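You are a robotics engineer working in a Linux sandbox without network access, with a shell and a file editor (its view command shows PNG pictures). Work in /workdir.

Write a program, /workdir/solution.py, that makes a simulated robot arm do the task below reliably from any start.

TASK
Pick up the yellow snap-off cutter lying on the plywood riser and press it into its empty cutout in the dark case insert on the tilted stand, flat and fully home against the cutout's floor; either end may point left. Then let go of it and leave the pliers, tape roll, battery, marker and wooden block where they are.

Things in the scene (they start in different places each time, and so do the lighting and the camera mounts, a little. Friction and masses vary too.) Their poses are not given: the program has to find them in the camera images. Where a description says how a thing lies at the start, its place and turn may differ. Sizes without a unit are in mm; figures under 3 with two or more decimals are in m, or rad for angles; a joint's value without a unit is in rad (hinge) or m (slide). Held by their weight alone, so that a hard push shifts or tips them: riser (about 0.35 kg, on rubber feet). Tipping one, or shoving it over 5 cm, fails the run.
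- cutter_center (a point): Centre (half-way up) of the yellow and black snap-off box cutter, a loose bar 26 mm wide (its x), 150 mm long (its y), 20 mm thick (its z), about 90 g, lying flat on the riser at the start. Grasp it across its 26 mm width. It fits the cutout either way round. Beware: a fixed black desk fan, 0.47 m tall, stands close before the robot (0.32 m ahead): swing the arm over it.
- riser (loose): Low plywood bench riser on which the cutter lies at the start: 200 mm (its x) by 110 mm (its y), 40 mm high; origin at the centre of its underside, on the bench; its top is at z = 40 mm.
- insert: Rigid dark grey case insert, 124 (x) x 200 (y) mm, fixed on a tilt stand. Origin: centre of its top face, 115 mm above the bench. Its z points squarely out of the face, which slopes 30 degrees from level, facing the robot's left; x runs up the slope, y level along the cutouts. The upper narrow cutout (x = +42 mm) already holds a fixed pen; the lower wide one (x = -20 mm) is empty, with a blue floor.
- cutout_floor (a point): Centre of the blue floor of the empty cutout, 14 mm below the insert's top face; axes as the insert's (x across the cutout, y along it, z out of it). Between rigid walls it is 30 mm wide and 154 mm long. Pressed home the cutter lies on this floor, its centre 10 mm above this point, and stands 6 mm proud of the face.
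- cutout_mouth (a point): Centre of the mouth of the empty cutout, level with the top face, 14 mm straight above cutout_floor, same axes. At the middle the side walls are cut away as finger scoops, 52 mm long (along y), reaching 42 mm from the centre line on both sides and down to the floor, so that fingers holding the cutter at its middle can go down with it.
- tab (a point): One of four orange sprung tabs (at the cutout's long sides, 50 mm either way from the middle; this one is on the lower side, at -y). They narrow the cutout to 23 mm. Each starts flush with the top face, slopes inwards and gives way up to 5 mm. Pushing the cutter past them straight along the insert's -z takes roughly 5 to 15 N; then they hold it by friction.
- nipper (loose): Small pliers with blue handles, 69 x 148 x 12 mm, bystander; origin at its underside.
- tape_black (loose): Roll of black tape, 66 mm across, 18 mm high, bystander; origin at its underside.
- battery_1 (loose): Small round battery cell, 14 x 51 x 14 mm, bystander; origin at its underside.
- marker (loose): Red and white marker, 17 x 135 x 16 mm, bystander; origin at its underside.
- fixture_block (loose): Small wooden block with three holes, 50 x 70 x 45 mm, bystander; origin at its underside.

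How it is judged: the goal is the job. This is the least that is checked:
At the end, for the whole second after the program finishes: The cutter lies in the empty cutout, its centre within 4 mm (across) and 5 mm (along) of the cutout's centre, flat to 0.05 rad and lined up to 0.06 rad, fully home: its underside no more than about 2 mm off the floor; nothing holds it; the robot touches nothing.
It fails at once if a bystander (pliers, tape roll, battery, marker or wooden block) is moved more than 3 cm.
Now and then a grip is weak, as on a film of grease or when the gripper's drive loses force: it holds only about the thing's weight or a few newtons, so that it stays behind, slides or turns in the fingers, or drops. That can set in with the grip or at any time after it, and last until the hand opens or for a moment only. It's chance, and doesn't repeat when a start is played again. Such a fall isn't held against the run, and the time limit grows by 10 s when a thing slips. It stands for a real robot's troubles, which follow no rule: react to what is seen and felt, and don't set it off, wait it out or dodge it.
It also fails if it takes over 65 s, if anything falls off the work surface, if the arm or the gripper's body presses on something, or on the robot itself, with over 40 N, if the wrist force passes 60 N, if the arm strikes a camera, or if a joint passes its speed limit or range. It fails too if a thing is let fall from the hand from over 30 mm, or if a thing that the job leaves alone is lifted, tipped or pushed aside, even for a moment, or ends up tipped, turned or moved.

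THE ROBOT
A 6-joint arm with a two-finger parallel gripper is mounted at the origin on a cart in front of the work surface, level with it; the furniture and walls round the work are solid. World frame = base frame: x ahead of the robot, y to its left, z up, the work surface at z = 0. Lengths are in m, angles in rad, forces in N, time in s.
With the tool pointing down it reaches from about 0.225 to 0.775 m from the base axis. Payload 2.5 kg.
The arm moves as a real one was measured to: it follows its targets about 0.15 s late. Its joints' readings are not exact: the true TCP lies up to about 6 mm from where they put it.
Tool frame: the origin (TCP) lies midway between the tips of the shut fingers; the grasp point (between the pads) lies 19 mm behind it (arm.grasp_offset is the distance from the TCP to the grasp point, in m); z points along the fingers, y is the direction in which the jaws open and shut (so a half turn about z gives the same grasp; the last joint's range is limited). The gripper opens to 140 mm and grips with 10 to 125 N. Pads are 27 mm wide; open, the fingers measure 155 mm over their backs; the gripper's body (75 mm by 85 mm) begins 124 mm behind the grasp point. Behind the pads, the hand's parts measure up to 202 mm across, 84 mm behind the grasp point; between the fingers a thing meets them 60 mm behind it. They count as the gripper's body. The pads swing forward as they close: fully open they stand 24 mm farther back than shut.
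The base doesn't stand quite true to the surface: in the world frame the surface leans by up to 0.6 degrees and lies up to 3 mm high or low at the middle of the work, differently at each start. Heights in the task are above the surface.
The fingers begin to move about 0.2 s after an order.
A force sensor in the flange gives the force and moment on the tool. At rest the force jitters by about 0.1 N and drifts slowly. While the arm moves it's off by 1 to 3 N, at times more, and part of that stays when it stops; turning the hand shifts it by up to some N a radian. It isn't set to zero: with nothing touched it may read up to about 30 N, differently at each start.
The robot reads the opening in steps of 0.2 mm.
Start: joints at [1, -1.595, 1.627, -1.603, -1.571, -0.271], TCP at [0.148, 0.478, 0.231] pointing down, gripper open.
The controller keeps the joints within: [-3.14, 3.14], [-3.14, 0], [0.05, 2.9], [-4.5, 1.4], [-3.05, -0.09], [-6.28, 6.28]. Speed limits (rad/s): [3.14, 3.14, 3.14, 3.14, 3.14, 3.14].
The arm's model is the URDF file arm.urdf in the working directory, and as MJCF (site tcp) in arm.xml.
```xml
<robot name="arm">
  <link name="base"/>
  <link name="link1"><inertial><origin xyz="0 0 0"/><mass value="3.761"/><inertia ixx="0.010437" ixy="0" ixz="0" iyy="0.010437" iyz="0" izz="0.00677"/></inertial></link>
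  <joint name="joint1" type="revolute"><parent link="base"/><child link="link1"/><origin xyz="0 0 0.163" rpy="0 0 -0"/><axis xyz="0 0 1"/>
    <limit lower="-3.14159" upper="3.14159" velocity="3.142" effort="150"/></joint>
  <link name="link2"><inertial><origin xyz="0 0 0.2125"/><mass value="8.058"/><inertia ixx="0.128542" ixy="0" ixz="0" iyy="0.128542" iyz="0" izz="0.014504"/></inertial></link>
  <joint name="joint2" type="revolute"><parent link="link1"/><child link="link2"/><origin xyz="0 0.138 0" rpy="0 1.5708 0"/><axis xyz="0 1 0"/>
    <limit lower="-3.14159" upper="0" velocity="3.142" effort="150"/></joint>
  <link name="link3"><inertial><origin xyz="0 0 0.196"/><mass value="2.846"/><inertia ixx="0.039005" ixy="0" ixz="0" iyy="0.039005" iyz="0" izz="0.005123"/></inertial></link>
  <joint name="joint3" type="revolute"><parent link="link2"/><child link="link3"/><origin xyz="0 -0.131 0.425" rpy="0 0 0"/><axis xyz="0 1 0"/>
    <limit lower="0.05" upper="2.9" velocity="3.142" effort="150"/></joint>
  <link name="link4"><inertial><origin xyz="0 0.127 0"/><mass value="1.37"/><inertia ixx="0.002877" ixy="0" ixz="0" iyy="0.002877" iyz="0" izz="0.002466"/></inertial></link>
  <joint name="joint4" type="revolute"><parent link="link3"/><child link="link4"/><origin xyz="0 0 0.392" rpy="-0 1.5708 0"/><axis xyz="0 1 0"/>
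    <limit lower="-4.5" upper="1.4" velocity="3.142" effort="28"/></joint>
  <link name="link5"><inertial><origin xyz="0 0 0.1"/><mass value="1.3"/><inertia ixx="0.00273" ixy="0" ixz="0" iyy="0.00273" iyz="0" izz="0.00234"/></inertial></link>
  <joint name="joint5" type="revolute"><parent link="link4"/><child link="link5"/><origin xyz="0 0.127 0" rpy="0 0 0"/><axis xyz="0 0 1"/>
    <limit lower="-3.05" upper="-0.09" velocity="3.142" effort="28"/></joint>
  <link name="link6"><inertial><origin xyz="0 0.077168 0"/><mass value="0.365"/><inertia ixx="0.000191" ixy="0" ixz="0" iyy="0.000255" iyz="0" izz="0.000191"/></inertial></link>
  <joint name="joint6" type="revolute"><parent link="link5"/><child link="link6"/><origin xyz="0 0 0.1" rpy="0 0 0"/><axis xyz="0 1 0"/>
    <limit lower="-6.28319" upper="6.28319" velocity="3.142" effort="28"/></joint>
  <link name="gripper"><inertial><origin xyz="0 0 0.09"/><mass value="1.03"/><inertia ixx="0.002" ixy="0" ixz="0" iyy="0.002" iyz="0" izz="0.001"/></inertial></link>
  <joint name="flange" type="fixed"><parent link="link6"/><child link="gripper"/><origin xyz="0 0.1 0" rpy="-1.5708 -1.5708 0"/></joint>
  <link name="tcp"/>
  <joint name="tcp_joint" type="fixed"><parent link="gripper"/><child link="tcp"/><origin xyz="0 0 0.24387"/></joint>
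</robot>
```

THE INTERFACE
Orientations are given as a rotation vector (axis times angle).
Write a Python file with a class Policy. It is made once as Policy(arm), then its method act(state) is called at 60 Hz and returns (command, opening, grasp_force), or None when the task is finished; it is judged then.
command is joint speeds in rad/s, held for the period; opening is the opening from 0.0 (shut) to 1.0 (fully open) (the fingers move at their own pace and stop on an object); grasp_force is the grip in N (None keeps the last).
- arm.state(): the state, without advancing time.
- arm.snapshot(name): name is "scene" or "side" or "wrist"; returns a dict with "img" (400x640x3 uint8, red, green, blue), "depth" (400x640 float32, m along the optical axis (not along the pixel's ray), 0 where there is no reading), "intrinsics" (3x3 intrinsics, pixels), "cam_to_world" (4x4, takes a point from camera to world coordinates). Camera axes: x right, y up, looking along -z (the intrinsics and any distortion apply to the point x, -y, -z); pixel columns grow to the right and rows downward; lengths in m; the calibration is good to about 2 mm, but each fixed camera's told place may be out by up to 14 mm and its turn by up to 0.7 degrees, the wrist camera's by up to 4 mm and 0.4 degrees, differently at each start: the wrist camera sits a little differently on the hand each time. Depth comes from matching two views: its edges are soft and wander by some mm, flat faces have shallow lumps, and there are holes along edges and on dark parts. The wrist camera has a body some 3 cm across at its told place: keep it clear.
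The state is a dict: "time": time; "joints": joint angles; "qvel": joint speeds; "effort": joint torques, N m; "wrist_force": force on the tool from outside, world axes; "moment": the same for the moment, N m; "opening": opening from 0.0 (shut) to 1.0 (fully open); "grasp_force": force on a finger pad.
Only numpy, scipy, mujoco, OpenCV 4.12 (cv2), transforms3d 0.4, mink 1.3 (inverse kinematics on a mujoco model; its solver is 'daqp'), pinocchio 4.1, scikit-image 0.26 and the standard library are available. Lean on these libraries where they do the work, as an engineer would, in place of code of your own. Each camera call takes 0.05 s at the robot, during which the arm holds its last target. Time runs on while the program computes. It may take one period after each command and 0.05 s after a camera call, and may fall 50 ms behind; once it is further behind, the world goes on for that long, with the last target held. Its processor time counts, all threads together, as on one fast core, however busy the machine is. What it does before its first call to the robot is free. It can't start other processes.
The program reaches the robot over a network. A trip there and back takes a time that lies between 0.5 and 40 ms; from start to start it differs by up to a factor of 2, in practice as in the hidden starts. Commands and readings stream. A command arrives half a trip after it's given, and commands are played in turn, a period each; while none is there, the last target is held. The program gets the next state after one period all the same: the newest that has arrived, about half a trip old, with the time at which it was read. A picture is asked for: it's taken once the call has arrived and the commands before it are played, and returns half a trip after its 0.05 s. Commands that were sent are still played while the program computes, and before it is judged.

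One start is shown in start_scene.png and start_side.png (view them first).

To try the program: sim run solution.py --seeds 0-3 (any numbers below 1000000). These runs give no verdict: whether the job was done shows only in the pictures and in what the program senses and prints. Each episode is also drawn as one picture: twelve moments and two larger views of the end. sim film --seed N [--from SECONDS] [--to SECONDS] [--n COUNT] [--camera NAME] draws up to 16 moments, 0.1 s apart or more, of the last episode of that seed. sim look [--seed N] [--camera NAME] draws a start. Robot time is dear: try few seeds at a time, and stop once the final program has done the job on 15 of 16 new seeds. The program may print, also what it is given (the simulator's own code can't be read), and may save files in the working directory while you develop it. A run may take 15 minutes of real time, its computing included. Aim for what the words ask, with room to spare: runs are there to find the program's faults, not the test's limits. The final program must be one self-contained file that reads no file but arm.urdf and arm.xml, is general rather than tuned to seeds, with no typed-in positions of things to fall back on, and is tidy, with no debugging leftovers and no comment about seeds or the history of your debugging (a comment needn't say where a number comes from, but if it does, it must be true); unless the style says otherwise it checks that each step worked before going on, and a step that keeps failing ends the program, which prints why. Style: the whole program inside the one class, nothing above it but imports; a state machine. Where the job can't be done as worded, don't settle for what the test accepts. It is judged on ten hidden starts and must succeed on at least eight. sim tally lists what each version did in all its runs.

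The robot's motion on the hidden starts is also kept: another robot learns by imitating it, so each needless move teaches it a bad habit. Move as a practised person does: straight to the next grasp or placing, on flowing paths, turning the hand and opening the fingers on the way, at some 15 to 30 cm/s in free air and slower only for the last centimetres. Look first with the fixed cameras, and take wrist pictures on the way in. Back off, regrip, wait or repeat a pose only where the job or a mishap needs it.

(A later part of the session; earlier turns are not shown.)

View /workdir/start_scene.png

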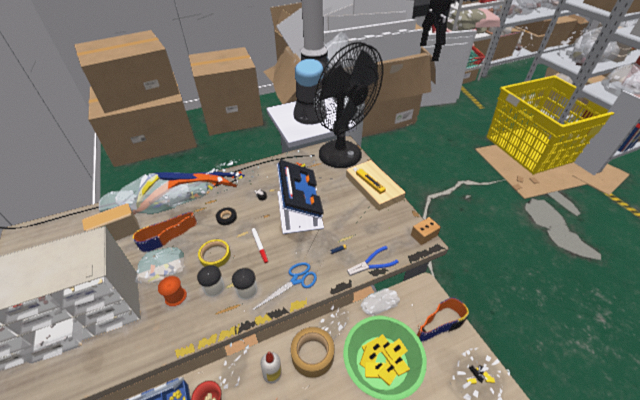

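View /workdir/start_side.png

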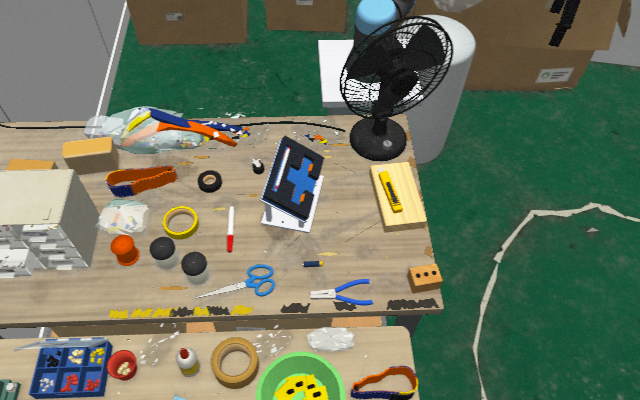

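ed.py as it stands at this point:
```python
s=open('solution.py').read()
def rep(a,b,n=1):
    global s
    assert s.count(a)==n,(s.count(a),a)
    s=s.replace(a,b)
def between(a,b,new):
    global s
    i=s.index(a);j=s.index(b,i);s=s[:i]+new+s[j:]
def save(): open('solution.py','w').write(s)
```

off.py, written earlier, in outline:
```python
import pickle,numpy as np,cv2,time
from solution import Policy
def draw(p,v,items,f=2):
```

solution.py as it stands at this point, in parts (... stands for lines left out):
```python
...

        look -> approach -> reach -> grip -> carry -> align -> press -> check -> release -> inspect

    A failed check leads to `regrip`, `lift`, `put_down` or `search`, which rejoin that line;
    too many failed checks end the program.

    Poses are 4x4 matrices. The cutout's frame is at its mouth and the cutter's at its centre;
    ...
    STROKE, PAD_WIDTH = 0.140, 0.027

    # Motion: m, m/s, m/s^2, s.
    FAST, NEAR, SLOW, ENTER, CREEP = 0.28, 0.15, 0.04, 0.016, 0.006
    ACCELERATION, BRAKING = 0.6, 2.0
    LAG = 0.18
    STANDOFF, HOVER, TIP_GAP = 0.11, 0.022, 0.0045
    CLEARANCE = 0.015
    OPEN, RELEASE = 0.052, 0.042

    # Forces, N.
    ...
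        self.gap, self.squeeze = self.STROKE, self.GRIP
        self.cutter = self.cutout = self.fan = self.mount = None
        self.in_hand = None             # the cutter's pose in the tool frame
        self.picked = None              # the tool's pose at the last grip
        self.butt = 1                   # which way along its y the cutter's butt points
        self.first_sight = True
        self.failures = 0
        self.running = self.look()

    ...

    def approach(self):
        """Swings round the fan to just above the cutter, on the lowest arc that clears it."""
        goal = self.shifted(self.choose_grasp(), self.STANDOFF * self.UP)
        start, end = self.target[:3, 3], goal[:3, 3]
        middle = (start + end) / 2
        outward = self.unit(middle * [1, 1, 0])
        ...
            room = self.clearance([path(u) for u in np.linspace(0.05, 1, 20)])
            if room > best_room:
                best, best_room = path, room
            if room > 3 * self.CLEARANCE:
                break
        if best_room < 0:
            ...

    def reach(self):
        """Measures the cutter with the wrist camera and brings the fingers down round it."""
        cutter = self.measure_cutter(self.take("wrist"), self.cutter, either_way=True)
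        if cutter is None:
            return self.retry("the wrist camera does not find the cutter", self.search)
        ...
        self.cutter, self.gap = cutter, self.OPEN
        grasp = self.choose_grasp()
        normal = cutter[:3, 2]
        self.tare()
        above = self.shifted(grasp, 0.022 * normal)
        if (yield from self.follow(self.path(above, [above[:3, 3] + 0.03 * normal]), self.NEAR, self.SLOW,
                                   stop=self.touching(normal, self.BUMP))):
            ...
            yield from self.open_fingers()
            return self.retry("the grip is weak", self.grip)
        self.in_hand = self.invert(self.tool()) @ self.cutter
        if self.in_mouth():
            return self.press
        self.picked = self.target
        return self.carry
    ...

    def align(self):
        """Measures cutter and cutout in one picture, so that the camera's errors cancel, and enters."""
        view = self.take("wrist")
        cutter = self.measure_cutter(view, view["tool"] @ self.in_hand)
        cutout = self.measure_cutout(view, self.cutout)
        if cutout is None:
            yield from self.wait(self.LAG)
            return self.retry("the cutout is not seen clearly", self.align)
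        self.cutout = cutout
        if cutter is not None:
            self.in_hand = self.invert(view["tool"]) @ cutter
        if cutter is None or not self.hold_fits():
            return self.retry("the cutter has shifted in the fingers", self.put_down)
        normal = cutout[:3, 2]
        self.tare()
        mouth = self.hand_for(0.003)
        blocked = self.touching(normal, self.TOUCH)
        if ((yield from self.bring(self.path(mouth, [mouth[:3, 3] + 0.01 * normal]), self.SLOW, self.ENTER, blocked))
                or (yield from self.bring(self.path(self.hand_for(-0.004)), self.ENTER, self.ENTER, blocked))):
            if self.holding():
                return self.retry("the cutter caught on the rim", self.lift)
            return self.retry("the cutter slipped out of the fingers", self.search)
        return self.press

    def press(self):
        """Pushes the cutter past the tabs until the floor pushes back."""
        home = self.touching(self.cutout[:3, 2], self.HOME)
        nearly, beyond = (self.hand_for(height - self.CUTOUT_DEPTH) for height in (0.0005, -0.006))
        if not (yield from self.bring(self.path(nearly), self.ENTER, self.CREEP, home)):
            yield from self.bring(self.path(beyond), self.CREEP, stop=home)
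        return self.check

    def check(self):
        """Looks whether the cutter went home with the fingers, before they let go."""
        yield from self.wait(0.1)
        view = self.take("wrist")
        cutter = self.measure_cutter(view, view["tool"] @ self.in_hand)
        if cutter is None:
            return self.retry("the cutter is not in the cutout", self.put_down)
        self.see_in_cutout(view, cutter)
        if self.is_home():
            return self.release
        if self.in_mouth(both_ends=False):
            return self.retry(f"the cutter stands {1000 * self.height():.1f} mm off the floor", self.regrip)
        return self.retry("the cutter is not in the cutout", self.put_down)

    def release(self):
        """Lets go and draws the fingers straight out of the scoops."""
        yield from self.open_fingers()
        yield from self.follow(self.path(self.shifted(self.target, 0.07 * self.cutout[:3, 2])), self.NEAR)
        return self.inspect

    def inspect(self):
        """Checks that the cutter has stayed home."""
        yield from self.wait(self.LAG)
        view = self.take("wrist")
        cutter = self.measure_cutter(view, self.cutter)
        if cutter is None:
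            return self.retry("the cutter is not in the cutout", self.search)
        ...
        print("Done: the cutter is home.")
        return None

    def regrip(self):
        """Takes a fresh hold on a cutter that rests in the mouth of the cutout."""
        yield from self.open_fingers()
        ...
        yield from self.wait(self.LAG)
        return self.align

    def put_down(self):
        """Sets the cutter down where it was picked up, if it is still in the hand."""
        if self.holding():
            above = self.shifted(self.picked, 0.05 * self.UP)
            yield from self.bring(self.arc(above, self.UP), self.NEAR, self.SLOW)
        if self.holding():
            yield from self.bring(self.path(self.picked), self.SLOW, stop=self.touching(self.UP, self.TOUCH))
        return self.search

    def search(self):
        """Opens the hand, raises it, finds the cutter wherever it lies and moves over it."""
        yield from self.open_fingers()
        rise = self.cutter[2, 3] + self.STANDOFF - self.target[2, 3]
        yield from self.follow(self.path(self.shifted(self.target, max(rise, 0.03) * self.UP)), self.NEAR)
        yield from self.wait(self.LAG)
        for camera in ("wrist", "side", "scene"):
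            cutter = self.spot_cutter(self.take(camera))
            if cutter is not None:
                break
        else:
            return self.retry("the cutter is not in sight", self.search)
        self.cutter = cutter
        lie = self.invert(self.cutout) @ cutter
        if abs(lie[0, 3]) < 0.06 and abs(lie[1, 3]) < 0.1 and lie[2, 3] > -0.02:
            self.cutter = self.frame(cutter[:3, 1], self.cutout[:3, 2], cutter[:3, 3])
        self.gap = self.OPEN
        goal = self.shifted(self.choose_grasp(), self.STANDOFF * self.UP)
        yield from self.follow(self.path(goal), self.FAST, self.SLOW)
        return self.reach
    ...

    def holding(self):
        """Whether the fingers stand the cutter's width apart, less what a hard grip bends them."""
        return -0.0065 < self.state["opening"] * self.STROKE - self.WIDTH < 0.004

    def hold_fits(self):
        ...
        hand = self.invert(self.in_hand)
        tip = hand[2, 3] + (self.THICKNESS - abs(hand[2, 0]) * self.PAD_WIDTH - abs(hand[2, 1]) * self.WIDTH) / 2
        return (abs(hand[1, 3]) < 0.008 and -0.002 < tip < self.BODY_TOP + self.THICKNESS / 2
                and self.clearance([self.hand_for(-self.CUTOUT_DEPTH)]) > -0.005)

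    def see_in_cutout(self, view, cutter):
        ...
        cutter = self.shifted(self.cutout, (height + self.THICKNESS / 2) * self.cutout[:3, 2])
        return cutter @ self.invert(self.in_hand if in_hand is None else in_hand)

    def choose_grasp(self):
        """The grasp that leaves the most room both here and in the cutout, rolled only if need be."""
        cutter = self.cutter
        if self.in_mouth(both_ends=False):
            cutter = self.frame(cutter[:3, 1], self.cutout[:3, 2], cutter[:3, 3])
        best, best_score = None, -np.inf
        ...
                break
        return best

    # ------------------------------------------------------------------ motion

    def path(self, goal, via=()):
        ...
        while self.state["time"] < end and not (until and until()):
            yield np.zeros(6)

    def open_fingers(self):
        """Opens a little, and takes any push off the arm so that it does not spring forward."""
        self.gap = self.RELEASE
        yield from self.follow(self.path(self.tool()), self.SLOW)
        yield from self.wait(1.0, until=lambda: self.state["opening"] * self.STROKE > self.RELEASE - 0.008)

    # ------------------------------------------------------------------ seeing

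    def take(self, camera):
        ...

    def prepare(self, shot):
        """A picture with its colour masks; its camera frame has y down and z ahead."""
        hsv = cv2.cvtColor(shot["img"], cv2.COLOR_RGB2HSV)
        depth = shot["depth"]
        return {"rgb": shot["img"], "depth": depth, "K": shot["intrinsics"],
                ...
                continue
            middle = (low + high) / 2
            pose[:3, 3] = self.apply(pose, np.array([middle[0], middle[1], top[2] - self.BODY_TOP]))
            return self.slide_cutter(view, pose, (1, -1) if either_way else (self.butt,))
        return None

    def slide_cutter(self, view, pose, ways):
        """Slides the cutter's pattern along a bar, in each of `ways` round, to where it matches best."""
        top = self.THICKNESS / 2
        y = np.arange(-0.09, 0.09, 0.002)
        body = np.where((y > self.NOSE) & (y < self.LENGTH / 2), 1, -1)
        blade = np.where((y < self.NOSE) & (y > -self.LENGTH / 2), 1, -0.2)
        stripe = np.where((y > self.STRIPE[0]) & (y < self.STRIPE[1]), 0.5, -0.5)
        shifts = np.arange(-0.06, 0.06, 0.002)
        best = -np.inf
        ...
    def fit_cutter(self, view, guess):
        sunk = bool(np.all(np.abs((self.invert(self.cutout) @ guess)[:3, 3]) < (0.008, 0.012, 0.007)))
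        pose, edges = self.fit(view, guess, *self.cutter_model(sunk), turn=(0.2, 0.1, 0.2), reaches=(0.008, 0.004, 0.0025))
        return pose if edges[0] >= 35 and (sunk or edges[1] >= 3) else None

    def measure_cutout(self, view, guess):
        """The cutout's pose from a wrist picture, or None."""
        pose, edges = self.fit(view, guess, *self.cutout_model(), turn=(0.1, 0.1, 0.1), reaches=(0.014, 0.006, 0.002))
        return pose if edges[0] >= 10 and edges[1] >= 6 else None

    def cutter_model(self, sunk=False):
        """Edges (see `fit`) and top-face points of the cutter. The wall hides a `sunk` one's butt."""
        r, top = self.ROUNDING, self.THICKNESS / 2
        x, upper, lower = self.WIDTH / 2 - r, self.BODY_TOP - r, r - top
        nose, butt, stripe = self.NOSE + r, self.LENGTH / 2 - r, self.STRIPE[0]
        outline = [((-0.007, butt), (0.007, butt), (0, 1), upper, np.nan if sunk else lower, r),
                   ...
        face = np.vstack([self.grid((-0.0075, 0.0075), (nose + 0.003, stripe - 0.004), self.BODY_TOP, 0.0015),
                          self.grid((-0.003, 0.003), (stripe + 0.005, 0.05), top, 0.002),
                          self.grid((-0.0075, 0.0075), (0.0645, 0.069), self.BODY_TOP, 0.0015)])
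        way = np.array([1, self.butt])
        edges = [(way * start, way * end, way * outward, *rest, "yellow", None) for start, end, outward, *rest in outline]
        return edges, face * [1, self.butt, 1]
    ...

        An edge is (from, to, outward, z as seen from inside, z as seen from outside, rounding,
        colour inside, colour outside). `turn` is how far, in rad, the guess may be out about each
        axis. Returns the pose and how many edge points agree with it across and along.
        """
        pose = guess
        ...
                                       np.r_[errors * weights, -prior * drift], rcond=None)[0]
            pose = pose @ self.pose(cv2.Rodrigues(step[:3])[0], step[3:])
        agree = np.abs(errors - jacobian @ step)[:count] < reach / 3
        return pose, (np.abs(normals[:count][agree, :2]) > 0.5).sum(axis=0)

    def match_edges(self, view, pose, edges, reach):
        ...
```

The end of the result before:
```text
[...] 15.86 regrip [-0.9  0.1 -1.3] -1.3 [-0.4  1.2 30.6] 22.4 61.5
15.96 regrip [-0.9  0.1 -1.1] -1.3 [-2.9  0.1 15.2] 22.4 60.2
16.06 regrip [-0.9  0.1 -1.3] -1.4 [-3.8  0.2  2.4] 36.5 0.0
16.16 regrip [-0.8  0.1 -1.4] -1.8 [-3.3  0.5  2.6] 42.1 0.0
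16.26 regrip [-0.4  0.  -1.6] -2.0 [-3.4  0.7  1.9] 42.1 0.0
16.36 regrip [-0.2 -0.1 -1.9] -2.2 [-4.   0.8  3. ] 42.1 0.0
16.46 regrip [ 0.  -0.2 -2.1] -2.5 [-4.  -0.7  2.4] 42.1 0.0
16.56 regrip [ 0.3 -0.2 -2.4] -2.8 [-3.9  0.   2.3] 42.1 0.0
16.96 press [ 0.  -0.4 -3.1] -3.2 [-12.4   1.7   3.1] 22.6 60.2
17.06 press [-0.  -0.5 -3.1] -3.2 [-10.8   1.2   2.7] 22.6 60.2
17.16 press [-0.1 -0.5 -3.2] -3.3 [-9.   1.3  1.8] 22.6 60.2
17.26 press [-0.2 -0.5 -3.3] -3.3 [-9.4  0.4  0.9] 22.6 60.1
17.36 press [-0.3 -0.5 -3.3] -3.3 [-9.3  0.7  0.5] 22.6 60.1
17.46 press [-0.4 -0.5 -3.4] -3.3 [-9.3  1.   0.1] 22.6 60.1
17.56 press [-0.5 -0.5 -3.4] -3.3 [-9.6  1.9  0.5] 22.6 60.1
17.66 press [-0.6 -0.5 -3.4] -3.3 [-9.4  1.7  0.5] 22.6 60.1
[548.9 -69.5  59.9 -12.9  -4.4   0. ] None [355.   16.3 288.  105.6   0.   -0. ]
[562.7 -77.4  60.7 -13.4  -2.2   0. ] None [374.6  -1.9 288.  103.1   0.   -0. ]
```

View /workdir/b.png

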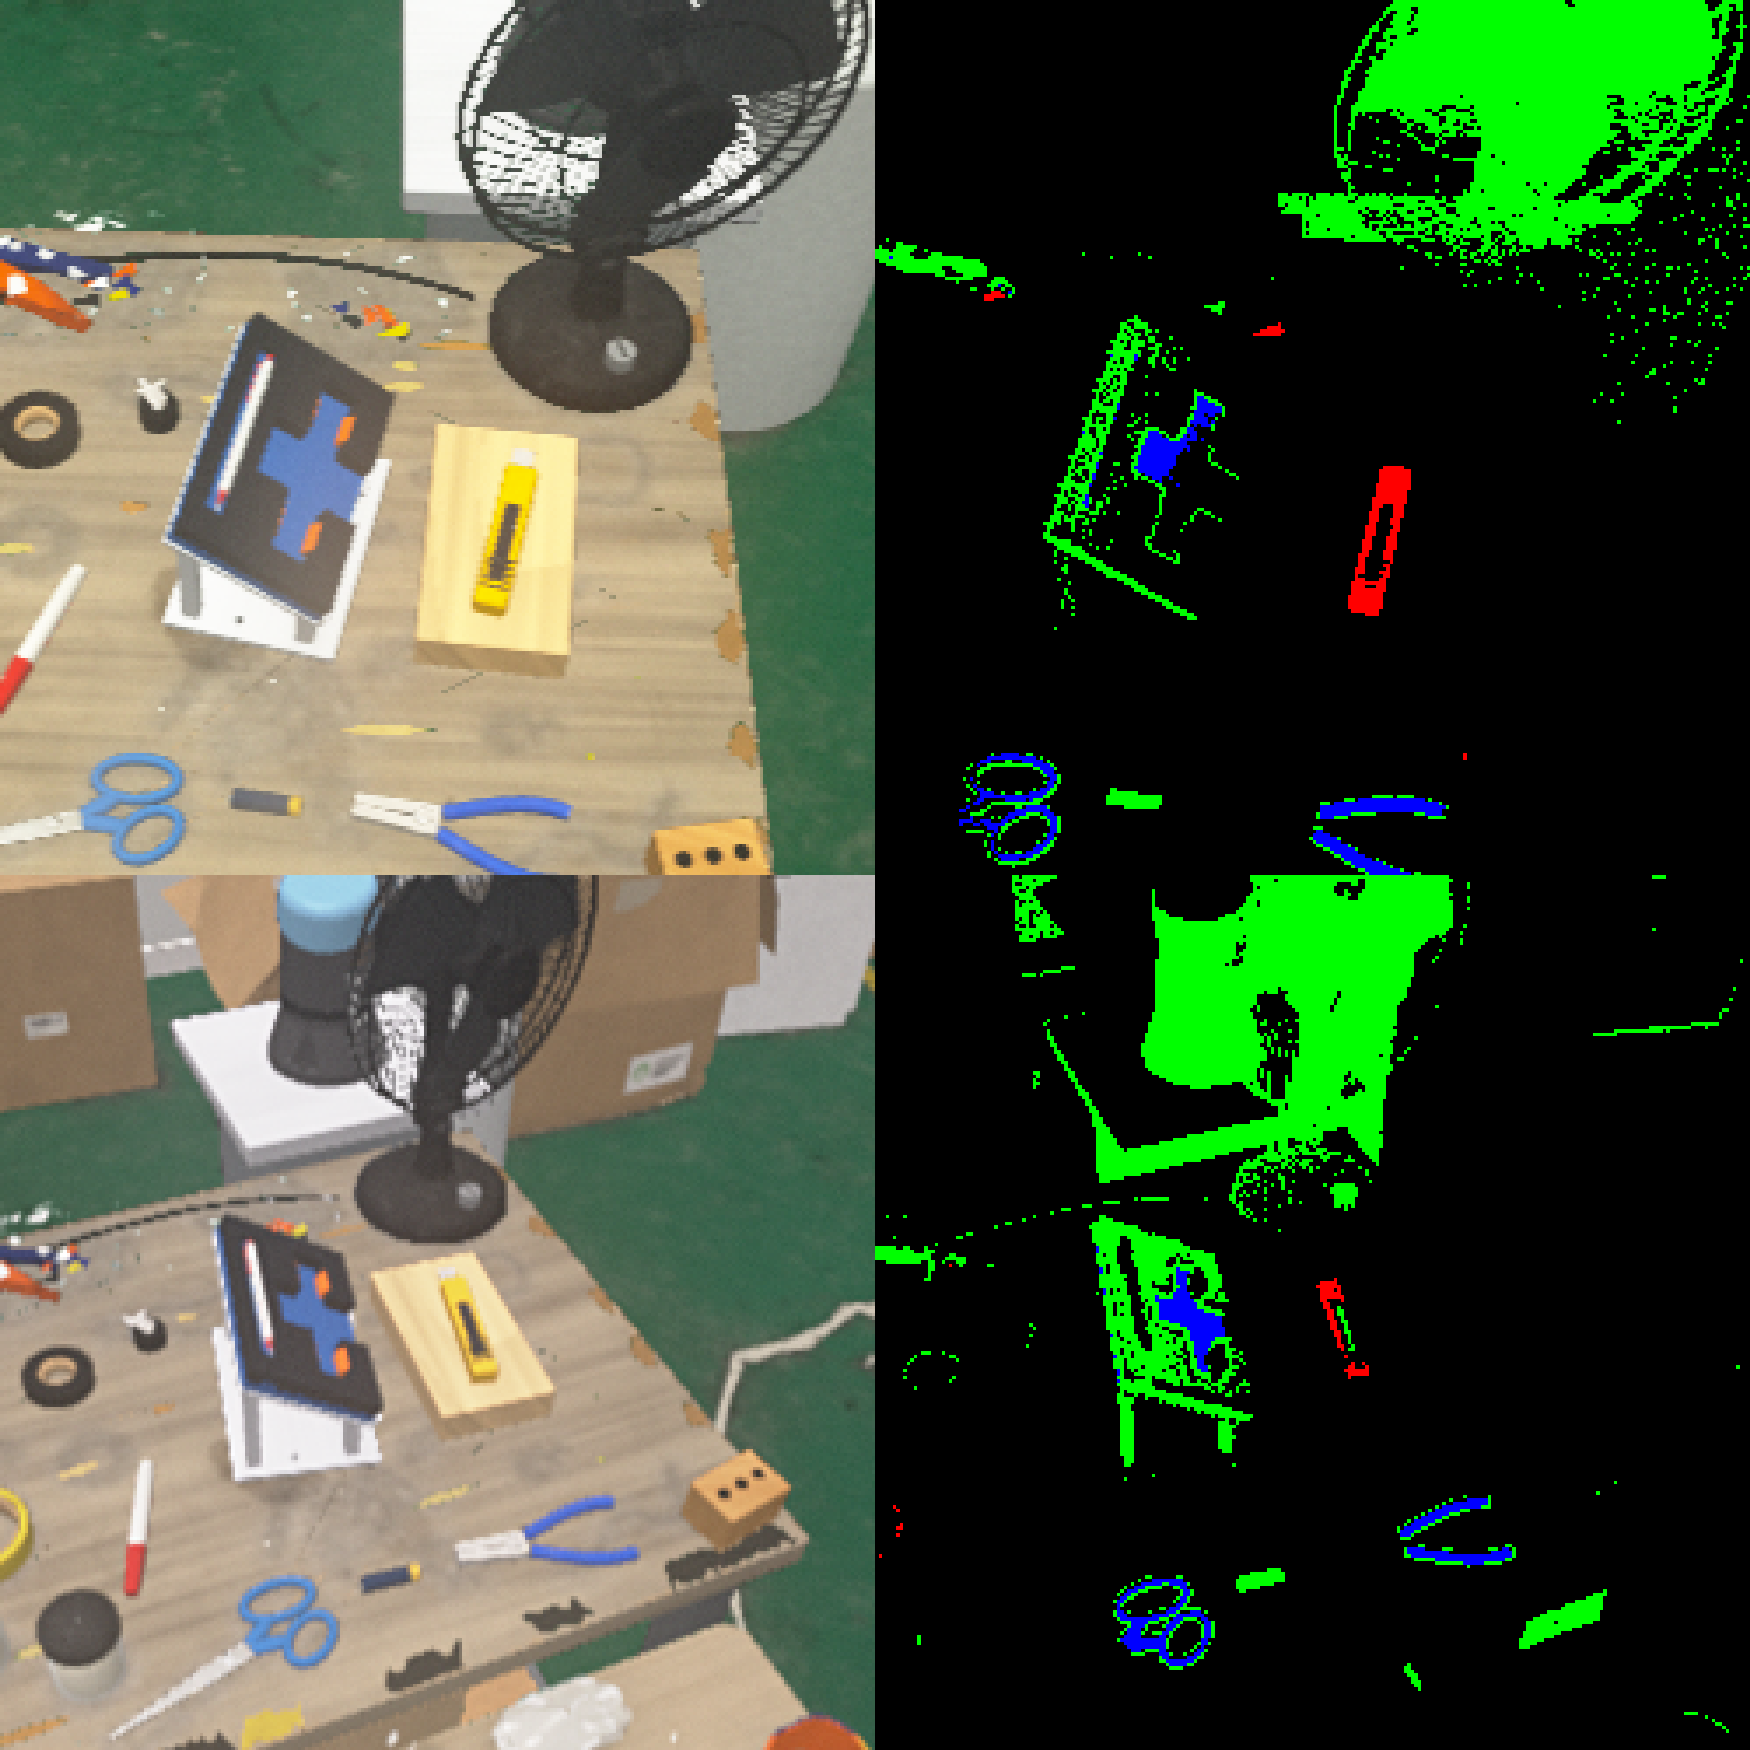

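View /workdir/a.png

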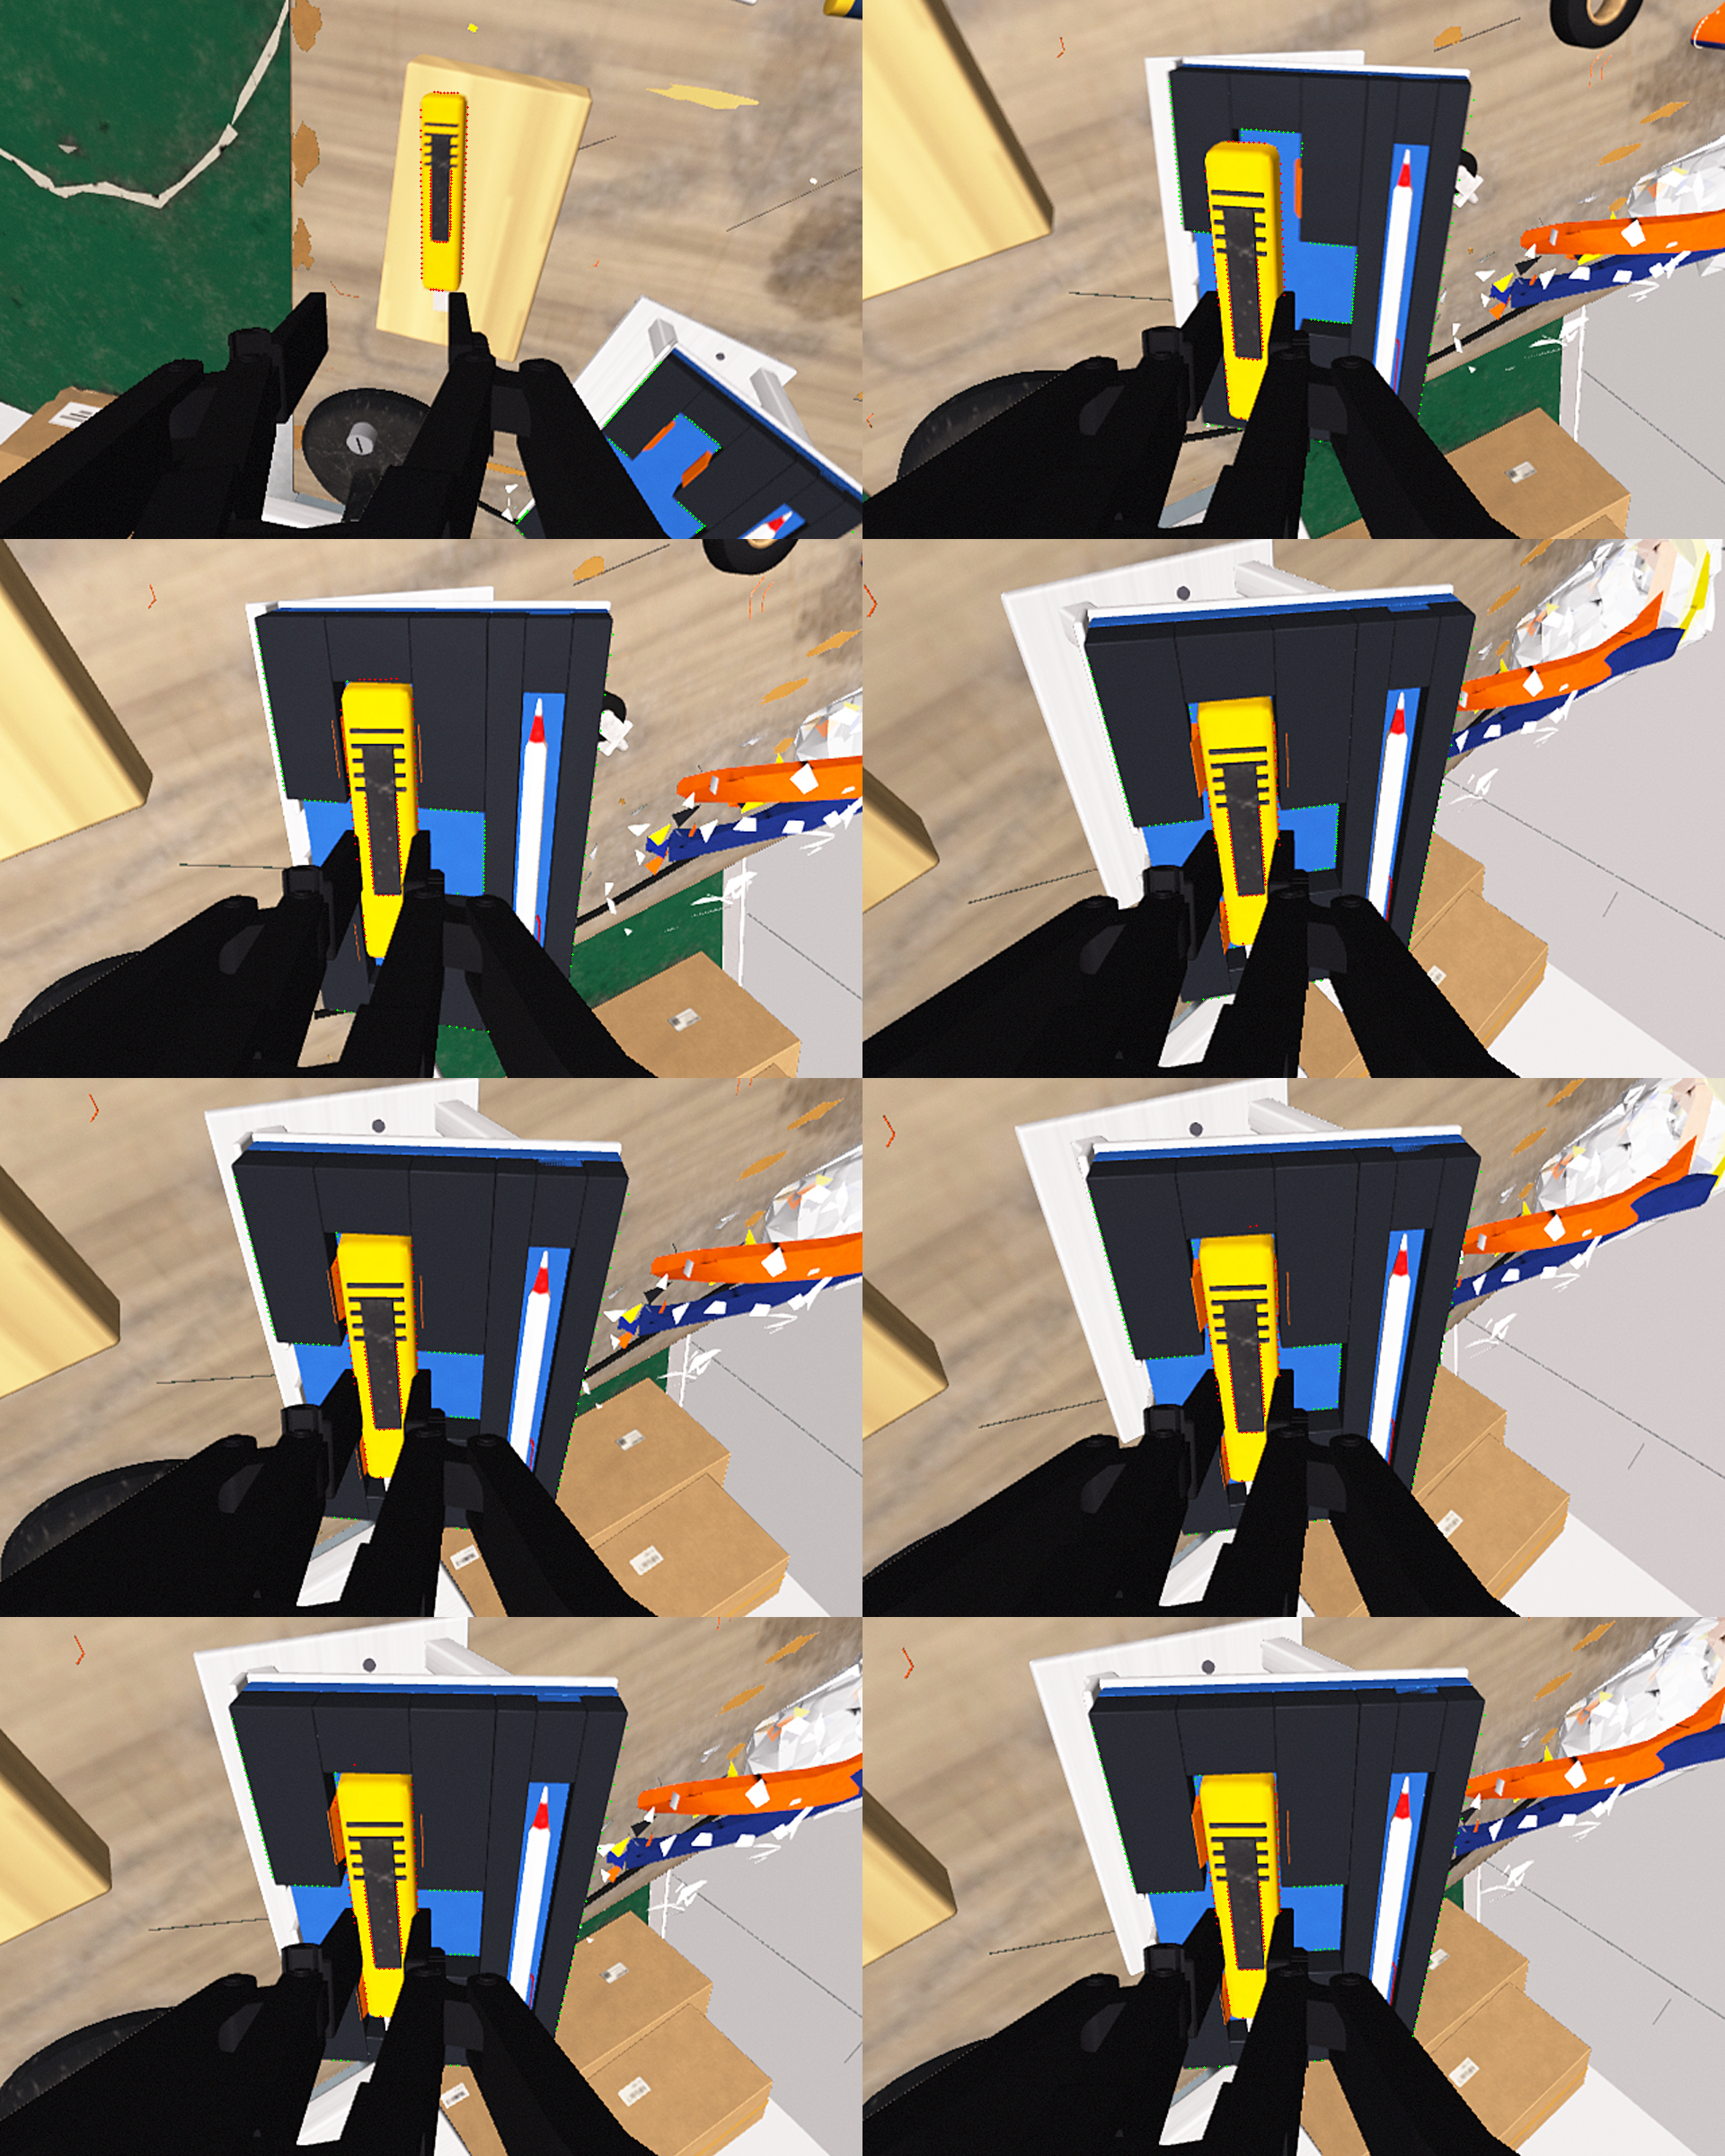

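```bash
cd /workdir; cp solution.py v1.py; python - <<'E'
from ed import *
rep("""    A failed check leads to `regrip`, `lift`, `put_down` or `search`, which rejoin that line;
    too many failed checks end the program.""","""    A failed check leads to `straighten`, `regrip`, `lift`, `put_down`, `tip_over` or `search`,
    which rejoin that line; too many failed checks end the program.""")
rep("0.28, 0.15, 0.04, 0.016, 0.006","0.28, 0.15, 0.04, 0.013, 0.006")
rep("    CLEARANCE = 0.015\n","    ROOMY, TIGHT, BLOCKED = 0.03, 0.008, -0.008     # clearances from the fan and the insert\n")
rep("if room > 3 * self.CLEARANCE:","if room > 1.5 * self.ROOMY:")
rep("TRIES = 6","TRIES = 7")
between("        self.picked = None","        self.failures = 0",'''        self.rest = self.rest_hand = None   # the cutter's and the tool's pose at the pick off the riser
        self.butt = 1                   # which way along its y the cutter's butt points
        self.stripe_up = True
        self.side = 0                   # if it lies on its side, which way along its x the stripe faces
''')
rep('''        goal = self.shifted(self.choose_grasp(), self.STANDOFF * self.UP)
        start, end''','''        goal = self.shifted(self.choose_grasp()[0], self.STANDOFF * self.UP)
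        start, end''')
rep('''goal = self.shifted(self.choose_grasp(), self.STANDOFF''','''goal = self.shifted(self.choose_grasp()[0], self.STANDOFF''')
between("        cutter = self.measure_cutter(self.take(\"wrist\"), self.cutter, either","        self.tare()\n        above",'''        view = self.take("wrist")
        first_time = self.rest is None
        cutter, self.side = self.measure_cutter(view, self.cutter, either_way=True), 0
        if cutter is None and not first_time:
            cutter, self.side = self.spot_on_side(view, self.cutter)
        if cutter is None:
            return self.retry("the wrist camera does not find the cutter", self.search)
        if first_time:
            # The fixed camera's error is much the same for everything it saw.
            error = cutter[:3, 3] - self.cutter[:3, 3]
            self.cutout, self.fan = self.shifted(self.cutout, error), self.shifted(self.fan, error * [1, 1, 0])
            self.cutter = self.rest = self.frame(self.unit(cutter[:3, 1] * [1, 1, 0]), self.UP, cutter[:3, 3])
            self.gap = self.OPEN
        else:
            self.cutter, self.gap = cutter, self.RELEASE
        grasp, room = self.choose_grasp(0.0 if first_time else self.free_spot(view))
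        if room < self.BLOCKED:
            print("Giving up: the fan or the insert is in the way of every grasp.")
            return None
        if first_time:
            self.rest_hand = grasp
        normal = self.cutter[:3, 2]
''')
between("        if self.in_mouth():\n            return self.press","    def carry",'''        if self.side or not self.hold_fits():
            return self.put_down
        return self.straighten if self.in_mouth() else self.carry

''')
between("        home = self.touching","        return self.check",'''        normal = self.cutout[:3, 2]
        nearly, beyond = (self.hand_for(height - self.CUTOUT_DEPTH) for height in (0.001, -0.006))
        yield from self.bring(self.path(nearly), self.ENTER, self.CREEP, self.touching(normal, self.BUMP))
        yield from self.bring(self.path(beyond), self.CREEP, stop=self.touching(normal, self.HOME))
''')
between("        if self.in_mouth(both_ends=False):\n            return self.retry(f","    def release",'''        if not self.in_mouth(both_ends=False):
            return self.retry("the cutter is not in the cutout", self.put_down)
        before, self.in_hand = self.in_hand, self.invert(view["tool"]) @ cutter
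        slip = self.invert(before) @ self.in_hand
        if self.holding() and abs(slip[2, 0]) > 0.04 and abs(slip[2, 3]) < 0.002 and self.hold_fits():
            return self.retry("the cutter has rolled in the fingers", self.straighten)
        return self.retry("the cutter did not go home with the fingers", self.regrip)

''')
between("    def regrip","    def lift",'''    def straighten(self):
        """Turns the cutter flat between the cutout's walls, just off the floor."""
        height = max((self.invert(self.cutout) @ self.tool() @ self.in_hand)[2, 3] - self.THICKNESS / 2,
                     0.003 - self.CUTOUT_DEPTH)
        yield from self.bring(self.path(self.hand_for(height)), self.SLOW)
        yield from self.wait(self.LAG)
        return self.press

    def regrip(self):
        """Takes a fresh hold on a cutter that rests in the mouth of the cutout."""
        yield from self.open_fingers()
        yield from self.follow(self.path(self.choose_grasp()[0]), self.SLOW)
        self.tare()
        return self.grip

''')
between("    def put_down","    def search",'''    def put_down(self):
        """Sets the cutter back on the riser, if it is still in the hand."""
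        if not self.holding():
            return self.search
        self.cutter = self.shifted(self.rest, self.side * self.THICKNESS / 2 * self.rest[:3, 0])
        goal = self.cutter @ self.invert(self.in_hand)
        if self.clearance([goal]) < self.BLOCKED / 2:
            goal = self.rest_hand
        yield from self.bring(self.arc(self.shifted(goal, 0.04 * self.UP), self.UP), self.NEAR, self.SLOW)
        self.tare()
        landed = self.touching(self.UP, self.TOUCH / 2)
        if not (yield from self.bring(self.path(self.shifted(goal, 0.015 * self.UP)), self.SLOW, self.ENTER, landed)):
            yield from self.bring(self.path(self.shifted(goal, -0.003 * self.UP)), self.ENTER, stop=landed)
        return self.tip_over if self.side and self.holding() else self.search

    def tip_over(self):
        """Rolls a cutter that stands on its side onto its back, with one finger at its top edge."""
        yield from self.open_fingers(self.OPEN)
        away = -self.side * self.rest[:3, 0]
        edge = self.shifted(self.target, (self.OPEN - self.THICKNESS) / 2 * away + 0.006 * self.UP)
        over = self.shifted(edge, 0.024 * away + 0.009 * self.UP)
        yield from self.follow(self.path(edge), self.SLOW, self.SLOW)
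        yield from self.follow(self.path(over, [edge[:3, 3] + 0.008 * (away + self.UP)]), self.SLOW)
        return self.search

''')
rep('''        return -0.0065 < self.state["opening"] * self.STROKE - self.WIDTH < 0.004''','''        width = self.THICKNESS if self.side else self.WIDTH
        return -0.007 < self.state["opening"] * self.STROKE - width < 0.002''')
rep("self.hand_for(-self.CUTOUT_DEPTH)]) > -0.005)","self.hand_for(-self.CUTOUT_DEPTH)]) > self.BLOCKED)")
between("    def choose_grasp","    # ------------------------------------------------------------------ motion",'''    def choose_grasp(self, along=0.0):
        """The grasp that leaves most room both here and where the cutter is to go, and that room.

        The hand rolls only if it must: the cutter then sits askew in the pads and may settle later.
        """
        cutter = self.shifted(self.cutter, along * self.cutter[:3, 1])
        home = self.shifted(self.cutout, (self.THICKNESS / 2 - self.CUTOUT_DEPTH) * self.cutout[:3, 2])
        place = self.shifted(self.rest, along * self.rest[:3, 1]) if self.side or along else home
        pitches = np.radians(np.arange(8, 30, 3))
        placed = [self.clearance([place @ self.hand_on_cutter(pitch)]) for pitch in pitches]
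        options = []
        for roll in np.radians([0, 5, 10, -5, -10]):
            for pitch, room in zip(pitches, placed):
                grasp = cutter @ self.hand_on_cutter(pitch, roll)
                room = min(room, self.clearance([grasp]))
                options.append((min(room, self.ROOMY) - 0.02 * abs(roll) - 0.005 * pitch, grasp, room))
            _, grasp, room = max(options, key=lambda option: option[0])
            if room > self.TIGHT or room == max(placed):
                break
        return grasp, room

    def free_spot(self, view):
        """How far from its middle to grasp the cutter so that the fingers have room on both sides."""
        points = self.apply(self.invert(self.cutter), self.cloud(view, view["depth"] < 0.5)[0])
        aside = np.abs(points[:, 0])
        beside = points[(aside > 0.018) & (aside < self.RELEASE / 2 + 0.009)
                        & (points[:, 2] > -0.002) & (points[:, 2] < 0.075)]
        return min((0.0, 0.02, -0.02, 0.04, -0.04), key=lambda y: np.sum(np.abs(beside[:, 1] - y) < 0.02) // 40)

''')
between("    def open_fingers","    # ------------------------------------------------------------------ seeing",'''    def open_fingers(self, gap=RELEASE):
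        """Opens a little, and takes any push off the arm so that it does not spring forward."""
        self.gap = gap
        yield from self.follow(self.path(self.tool()), self.SLOW)
        yield from self.wait(1.0, until=lambda: self.state["opening"] * self.STROKE > gap - 0.008)

''')
between("        hsv = cv2.cvtColor(shot","    def cloud",'''        rgb, depth = shot["img"], shot["depth"]
        red, green, blue = cv2.split(rgb)
        least = cv2.min(cv2.min(red, green), blue)
        chroma = cv2.max(cv2.max(red, green), blue) - least
        # Glare lifts the darkest colours around it; taking that off restores the saturation.
        glare = np.minimum(cv2.erode(cv2.blur(least, (3, 3)), np.ones((121, 121))), 60)
        hsv = cv2.cvtColor(cv2.subtract(rgb, cv2.merge([glare] * 3)), cv2.COLOR_RGB2HSV)
        value = hsv[..., 2]
        return {"rgb": rgb, "depth": depth, "K": shot["intrinsics"],
                "camera": shot["cam_to_world"] @ np.diag([1.0, -1, -1, 1]),
                "tool": shot["cam_to_world"] @ self.invert(self.mount),
                "nearest": cv2.erode(np.where(depth > 0, depth, 9).astype(np.float32), np.ones((7, 7))),
                "yellow": (cv2.inRange(hsv, (20, 180, 0), (34, 255, 255)) > 0) & (chroma > 60),
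                "blue": (cv2.subtract(blue, red) > 45) & (cv2.subtract(blue, green) > 20),
                "black": value < 80,
                "dark": (chroma < 36) & (value < 150),
                "steel": (chroma < 36) & (value > 100)}

''')
rep("    def slide_cutter",'''    def spot_on_side(self, view, guess):
        """The rough pose of a cutter that lies on its side, and the way its stripe faces."""
        pose = self.spot_cutter(view, guess)
        if pose is None:
            return None, 0
        flank = self.grid((0.006, 0.014), (-0.05, 0.05), 0.0, 0.001)
        return pose, max((1, -1), key=lambda s: self.pick(view["black"], self.project(view, pose, s * flank)[0]).sum())

    def slide_cutter''')
rep("            return self.slide_cutter(view, pose, (1, -1) if either_way else (self.butt,))","""            if either_way:
                middle = self.project(view, pose, self.grid((0, 0), (-0.03, 0.03), self.BODY_TOP, 0.002))[0]
                self.stripe_up = self.pick(view["yellow"], middle).mean() < 0.75
            return self.slide_cutter(view, pose, (1, -1) if either_way else (self.butt,))""")
rep("(y < self.STRIPE[1]), 0.5, -0.5)","(y < self.STRIPE[1]), 0.5, -0.5) * self.stripe_up")
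rep("return pose if edges[0] >= 35 and (sunk or edges[1] >= 3) else None","return pose if edges[:, 0].min() >= (18 if self.stripe_up else 8) and (sunk or edges[:, 1].sum() >= 3) else None")
rep("return pose if edges[0] >= 10 and edges[1] >= 6 else None","return pose if edges.sum(axis=0).min() >= 12 else None")
rep("return pose, (np.abs(normals[:count][agree, :2]) > 0.5).sum(axis=0)","facing = normals[:count][agree, :2]\n        return pose, np.array([(facing > 0.5).sum(axis=0), (facing < -0.5).sum(axis=0)])")
rep("axis. Returns the pose and how many edge points agree with it across and along.","axis. Returns the pose and how many edge points agree with it, facing [[+x, +y], [-x, -y]].")
between("        x, upper, lower = self.WIDTH","        way = np.array",'''        body = self.BODY_TOP if self.stripe_up else top
        x, upper, lower = self.WIDTH / 2 - r, body - r, body - self.BODY_TOP - top + r
        nose, butt, stripe = self.NOSE + r, self.LENGTH / 2 - r, self.STRIPE[0]
        outline = [((-0.007, butt), (0.007, butt), (0, 1), upper, np.nan if sunk else lower, r),
                   ((-0.007, nose), (0.007, nose), (0, -1), upper, lower, r)]
        outline += [((s * x, nose + r), (s * x, butt - r), (s, 0), upper, lower, r) for s in (-1, 1)]
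        if self.stripe_up:
            outline += [((-0.004, stripe), (0.004, stripe), (0, 1), body, top, 0)]
            outline += [((s * 0.006, stripe + r), (s * 0.006, 0.033), (-s, 0), body, top, 0) for s in (-1, 1)]
        face = np.vstack([self.grid((-0.0075, 0.0075), (nose + 0.003, stripe - 0.004), body, 0.0015),
                          self.grid((-0.003, 0.003), (stripe + 0.005, 0.05), top, 0.002),
                          self.grid((-0.0075, 0.0075), (0.0645, 0.069), body, 0.0015)])
''')
save()
E
cat > regress.py <<'E'
import glob,sys
from off import *
p=Policy(None);orig=p.fit;cnt=[]
def fit(*a,**k):
    r=orig(*a,**k);cnt.append(r[1]);return r
p.fit=fit
haze=float(sys.argv[1]) if len(sys.argv)>1 else 0;gain=float(sys.argv[2]) if len(sys.argv)>2 else 1
def mod(s):
    s=dict(s);im=s['img']*gain;s['img']=(im+(255-im.clip(0,255))*haze*np.array([1,.85,.7])).clip(0,255).astype('u1');return s
bad=0;N=0;mins={}
for f in sorted(glob.glob('data/r*.pkl'))+sorted(glob.glob('data/g*.pkl')):
  r=pickle.load(open(f,'rb'))
  shots=r['shots'][:5] if 'shots' in r else [dict(name='look',shot=r['side'],mount=np.eye(4),t=0)]
  for s in shots:
    p.mount=s['mount'];v=p.prepare(mod(s['shot']));p.butt=1;p.stripe_up=True;N+=1
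    if s['name']=='look':
        a=p.spot_cutter(v);b=p.spot_cutout(v);c=p.spot_fan(v)
        if a is None or b is None or c is None or p.butt!=1 or not p.stripe_up: print(f,'look',d(a),d(b),d(c),p.butt,p.stripe_up)
        else: mins.setdefault('look',[]).append(cnt[-1].sum());mins.setdefault('fanx',[]).append(round(c[0,3]*1e3))
    elif s['name'] in('reach','align','check','inspect'):
        p.cutout=s['cutout'];g=v['tool']@s['in_hand'] if s['name'] in('align','check') else s['cutter']
        a=p.measure_cutter(v,g,s['name']=='reach');mins.setdefault(s['name'],[]).append(cnt[-1][:,0].min())
        b=1
        if s['name']!='reach': b=p.measure_cutout(v,p.cutout);mins.setdefault('co'+s['name'],[]).append(cnt[-1].sum(0).min())
        if a is None or b is None or p.butt!=1 or not p.stripe_up: print(f,s['t'],s['name'],a is None,b is None,p.butt,p.stripe_up)
print(N,{k:(int(min(x)),int(np.median(x)),int(max(x))) for k,x in mins.items()})
E
python regress.py; echo haze; python regress.py .25; echo dim; python regress.py 0 .65; echo bright; python regress.py 0 1.25
```

```text
data/r13690.pkl 9.7167 check True False 1 True
73 {'look': (129, 153, 173), 'fanx': (342, 356, 373), 'reach': (47, 50, 52), 'align': (35, 37, 38), 'coalign': (31, 39, 70), 'check': (0, 36, 38), 'cocheck': (24, 26, 43), 'inspect': (36, 48, 51), 'coinspect': (38, 46, 50)}
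haze
data/r13690.pkl 9.7167 check True False 1 True
73 {'look': (103, 140, 164), 'fanx': (341, 356, 373), 'reach': (47, 50, 52), 'align': (35, 37, 38), 'coalign': (30, 38, 70), 'check': (0, 36, 38), 'cocheck': (24, 26, 42), 'inspect': (36, 48, 51), 'coinspect': (38, 46, 49)}
dim
data/r08872.pkl look [538.6   4.5  49.4  21.7  -2.4   0. ] None [356.4  10.  288.  104.7   0.   -0. ] 1 True
data/r13690.pkl 9.7167 check True False 1 True
data/r23695.pkl look [581.8 -21.1  59.6  -2.8  -2.4   0. ] None [349.8   6.  288.  105.6   0.   -0. ] 1 True
data/r35279.pkl look [576.1 -37.4  41.5  11.9  -0.1   0. ] None [356.6   9.9 288.  106.8   0.   -0. ] 1 True
data/r47887.pkl look [608.6 -35.1  39.1  -0.2   0.6   0. ] None [357.3  -4.8 288.  108.1   0.   -0. ] 1 True
data/g1.pkl look [576.1 -37.4  41.5  11.9  -0.1   0. ] None [356.6   9.9 288.  106.8   0.   -0. ] 1 True
data/g3.pkl look [538.6   4.5  49.4  21.7  -2.4   0. ] None [356.4  10.  288.  104.7   0.   -0. ] 1 True
data/g6.pkl look [551.7 -62.1  46.4 -21.3  -0.9   0. ] None [365.3  23.7 288.  104.8   0.   -0. ] 1 True
data/g7.pkl look [582.9 -36.8  53.6  -3.   -2.3   0. ] None [349.9   5.5 288.  106.9   0.   -0. ] 1 True
73 {'look': (72, 106, 119), 'fanx': (341, 356, 373), 'reach': (47, 50, 52), 'align': (34, 37, 38), 'coalign': (29, 35, 39), 'check': (0, 36, 38), 'cocheck': (18, 21, 40), 'inspect': (40, 47, 51), 'coinspect': (27, 40, 43)}
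bright
data/r13690.pkl 9.7167 check True False 1 True
73 {'look': (133, 156, 174), 'fanx': (342, 356, 373), 'reach': (25, 50, 52), 'align': (34, 37, 38), 'coalign': (28, 39, 42), 'check': (0, 36, 38), 'cocheck': (24, 27, 42), 'inspect': (39, 47, 52), 'coinspect': (37, 45, 51)}
```

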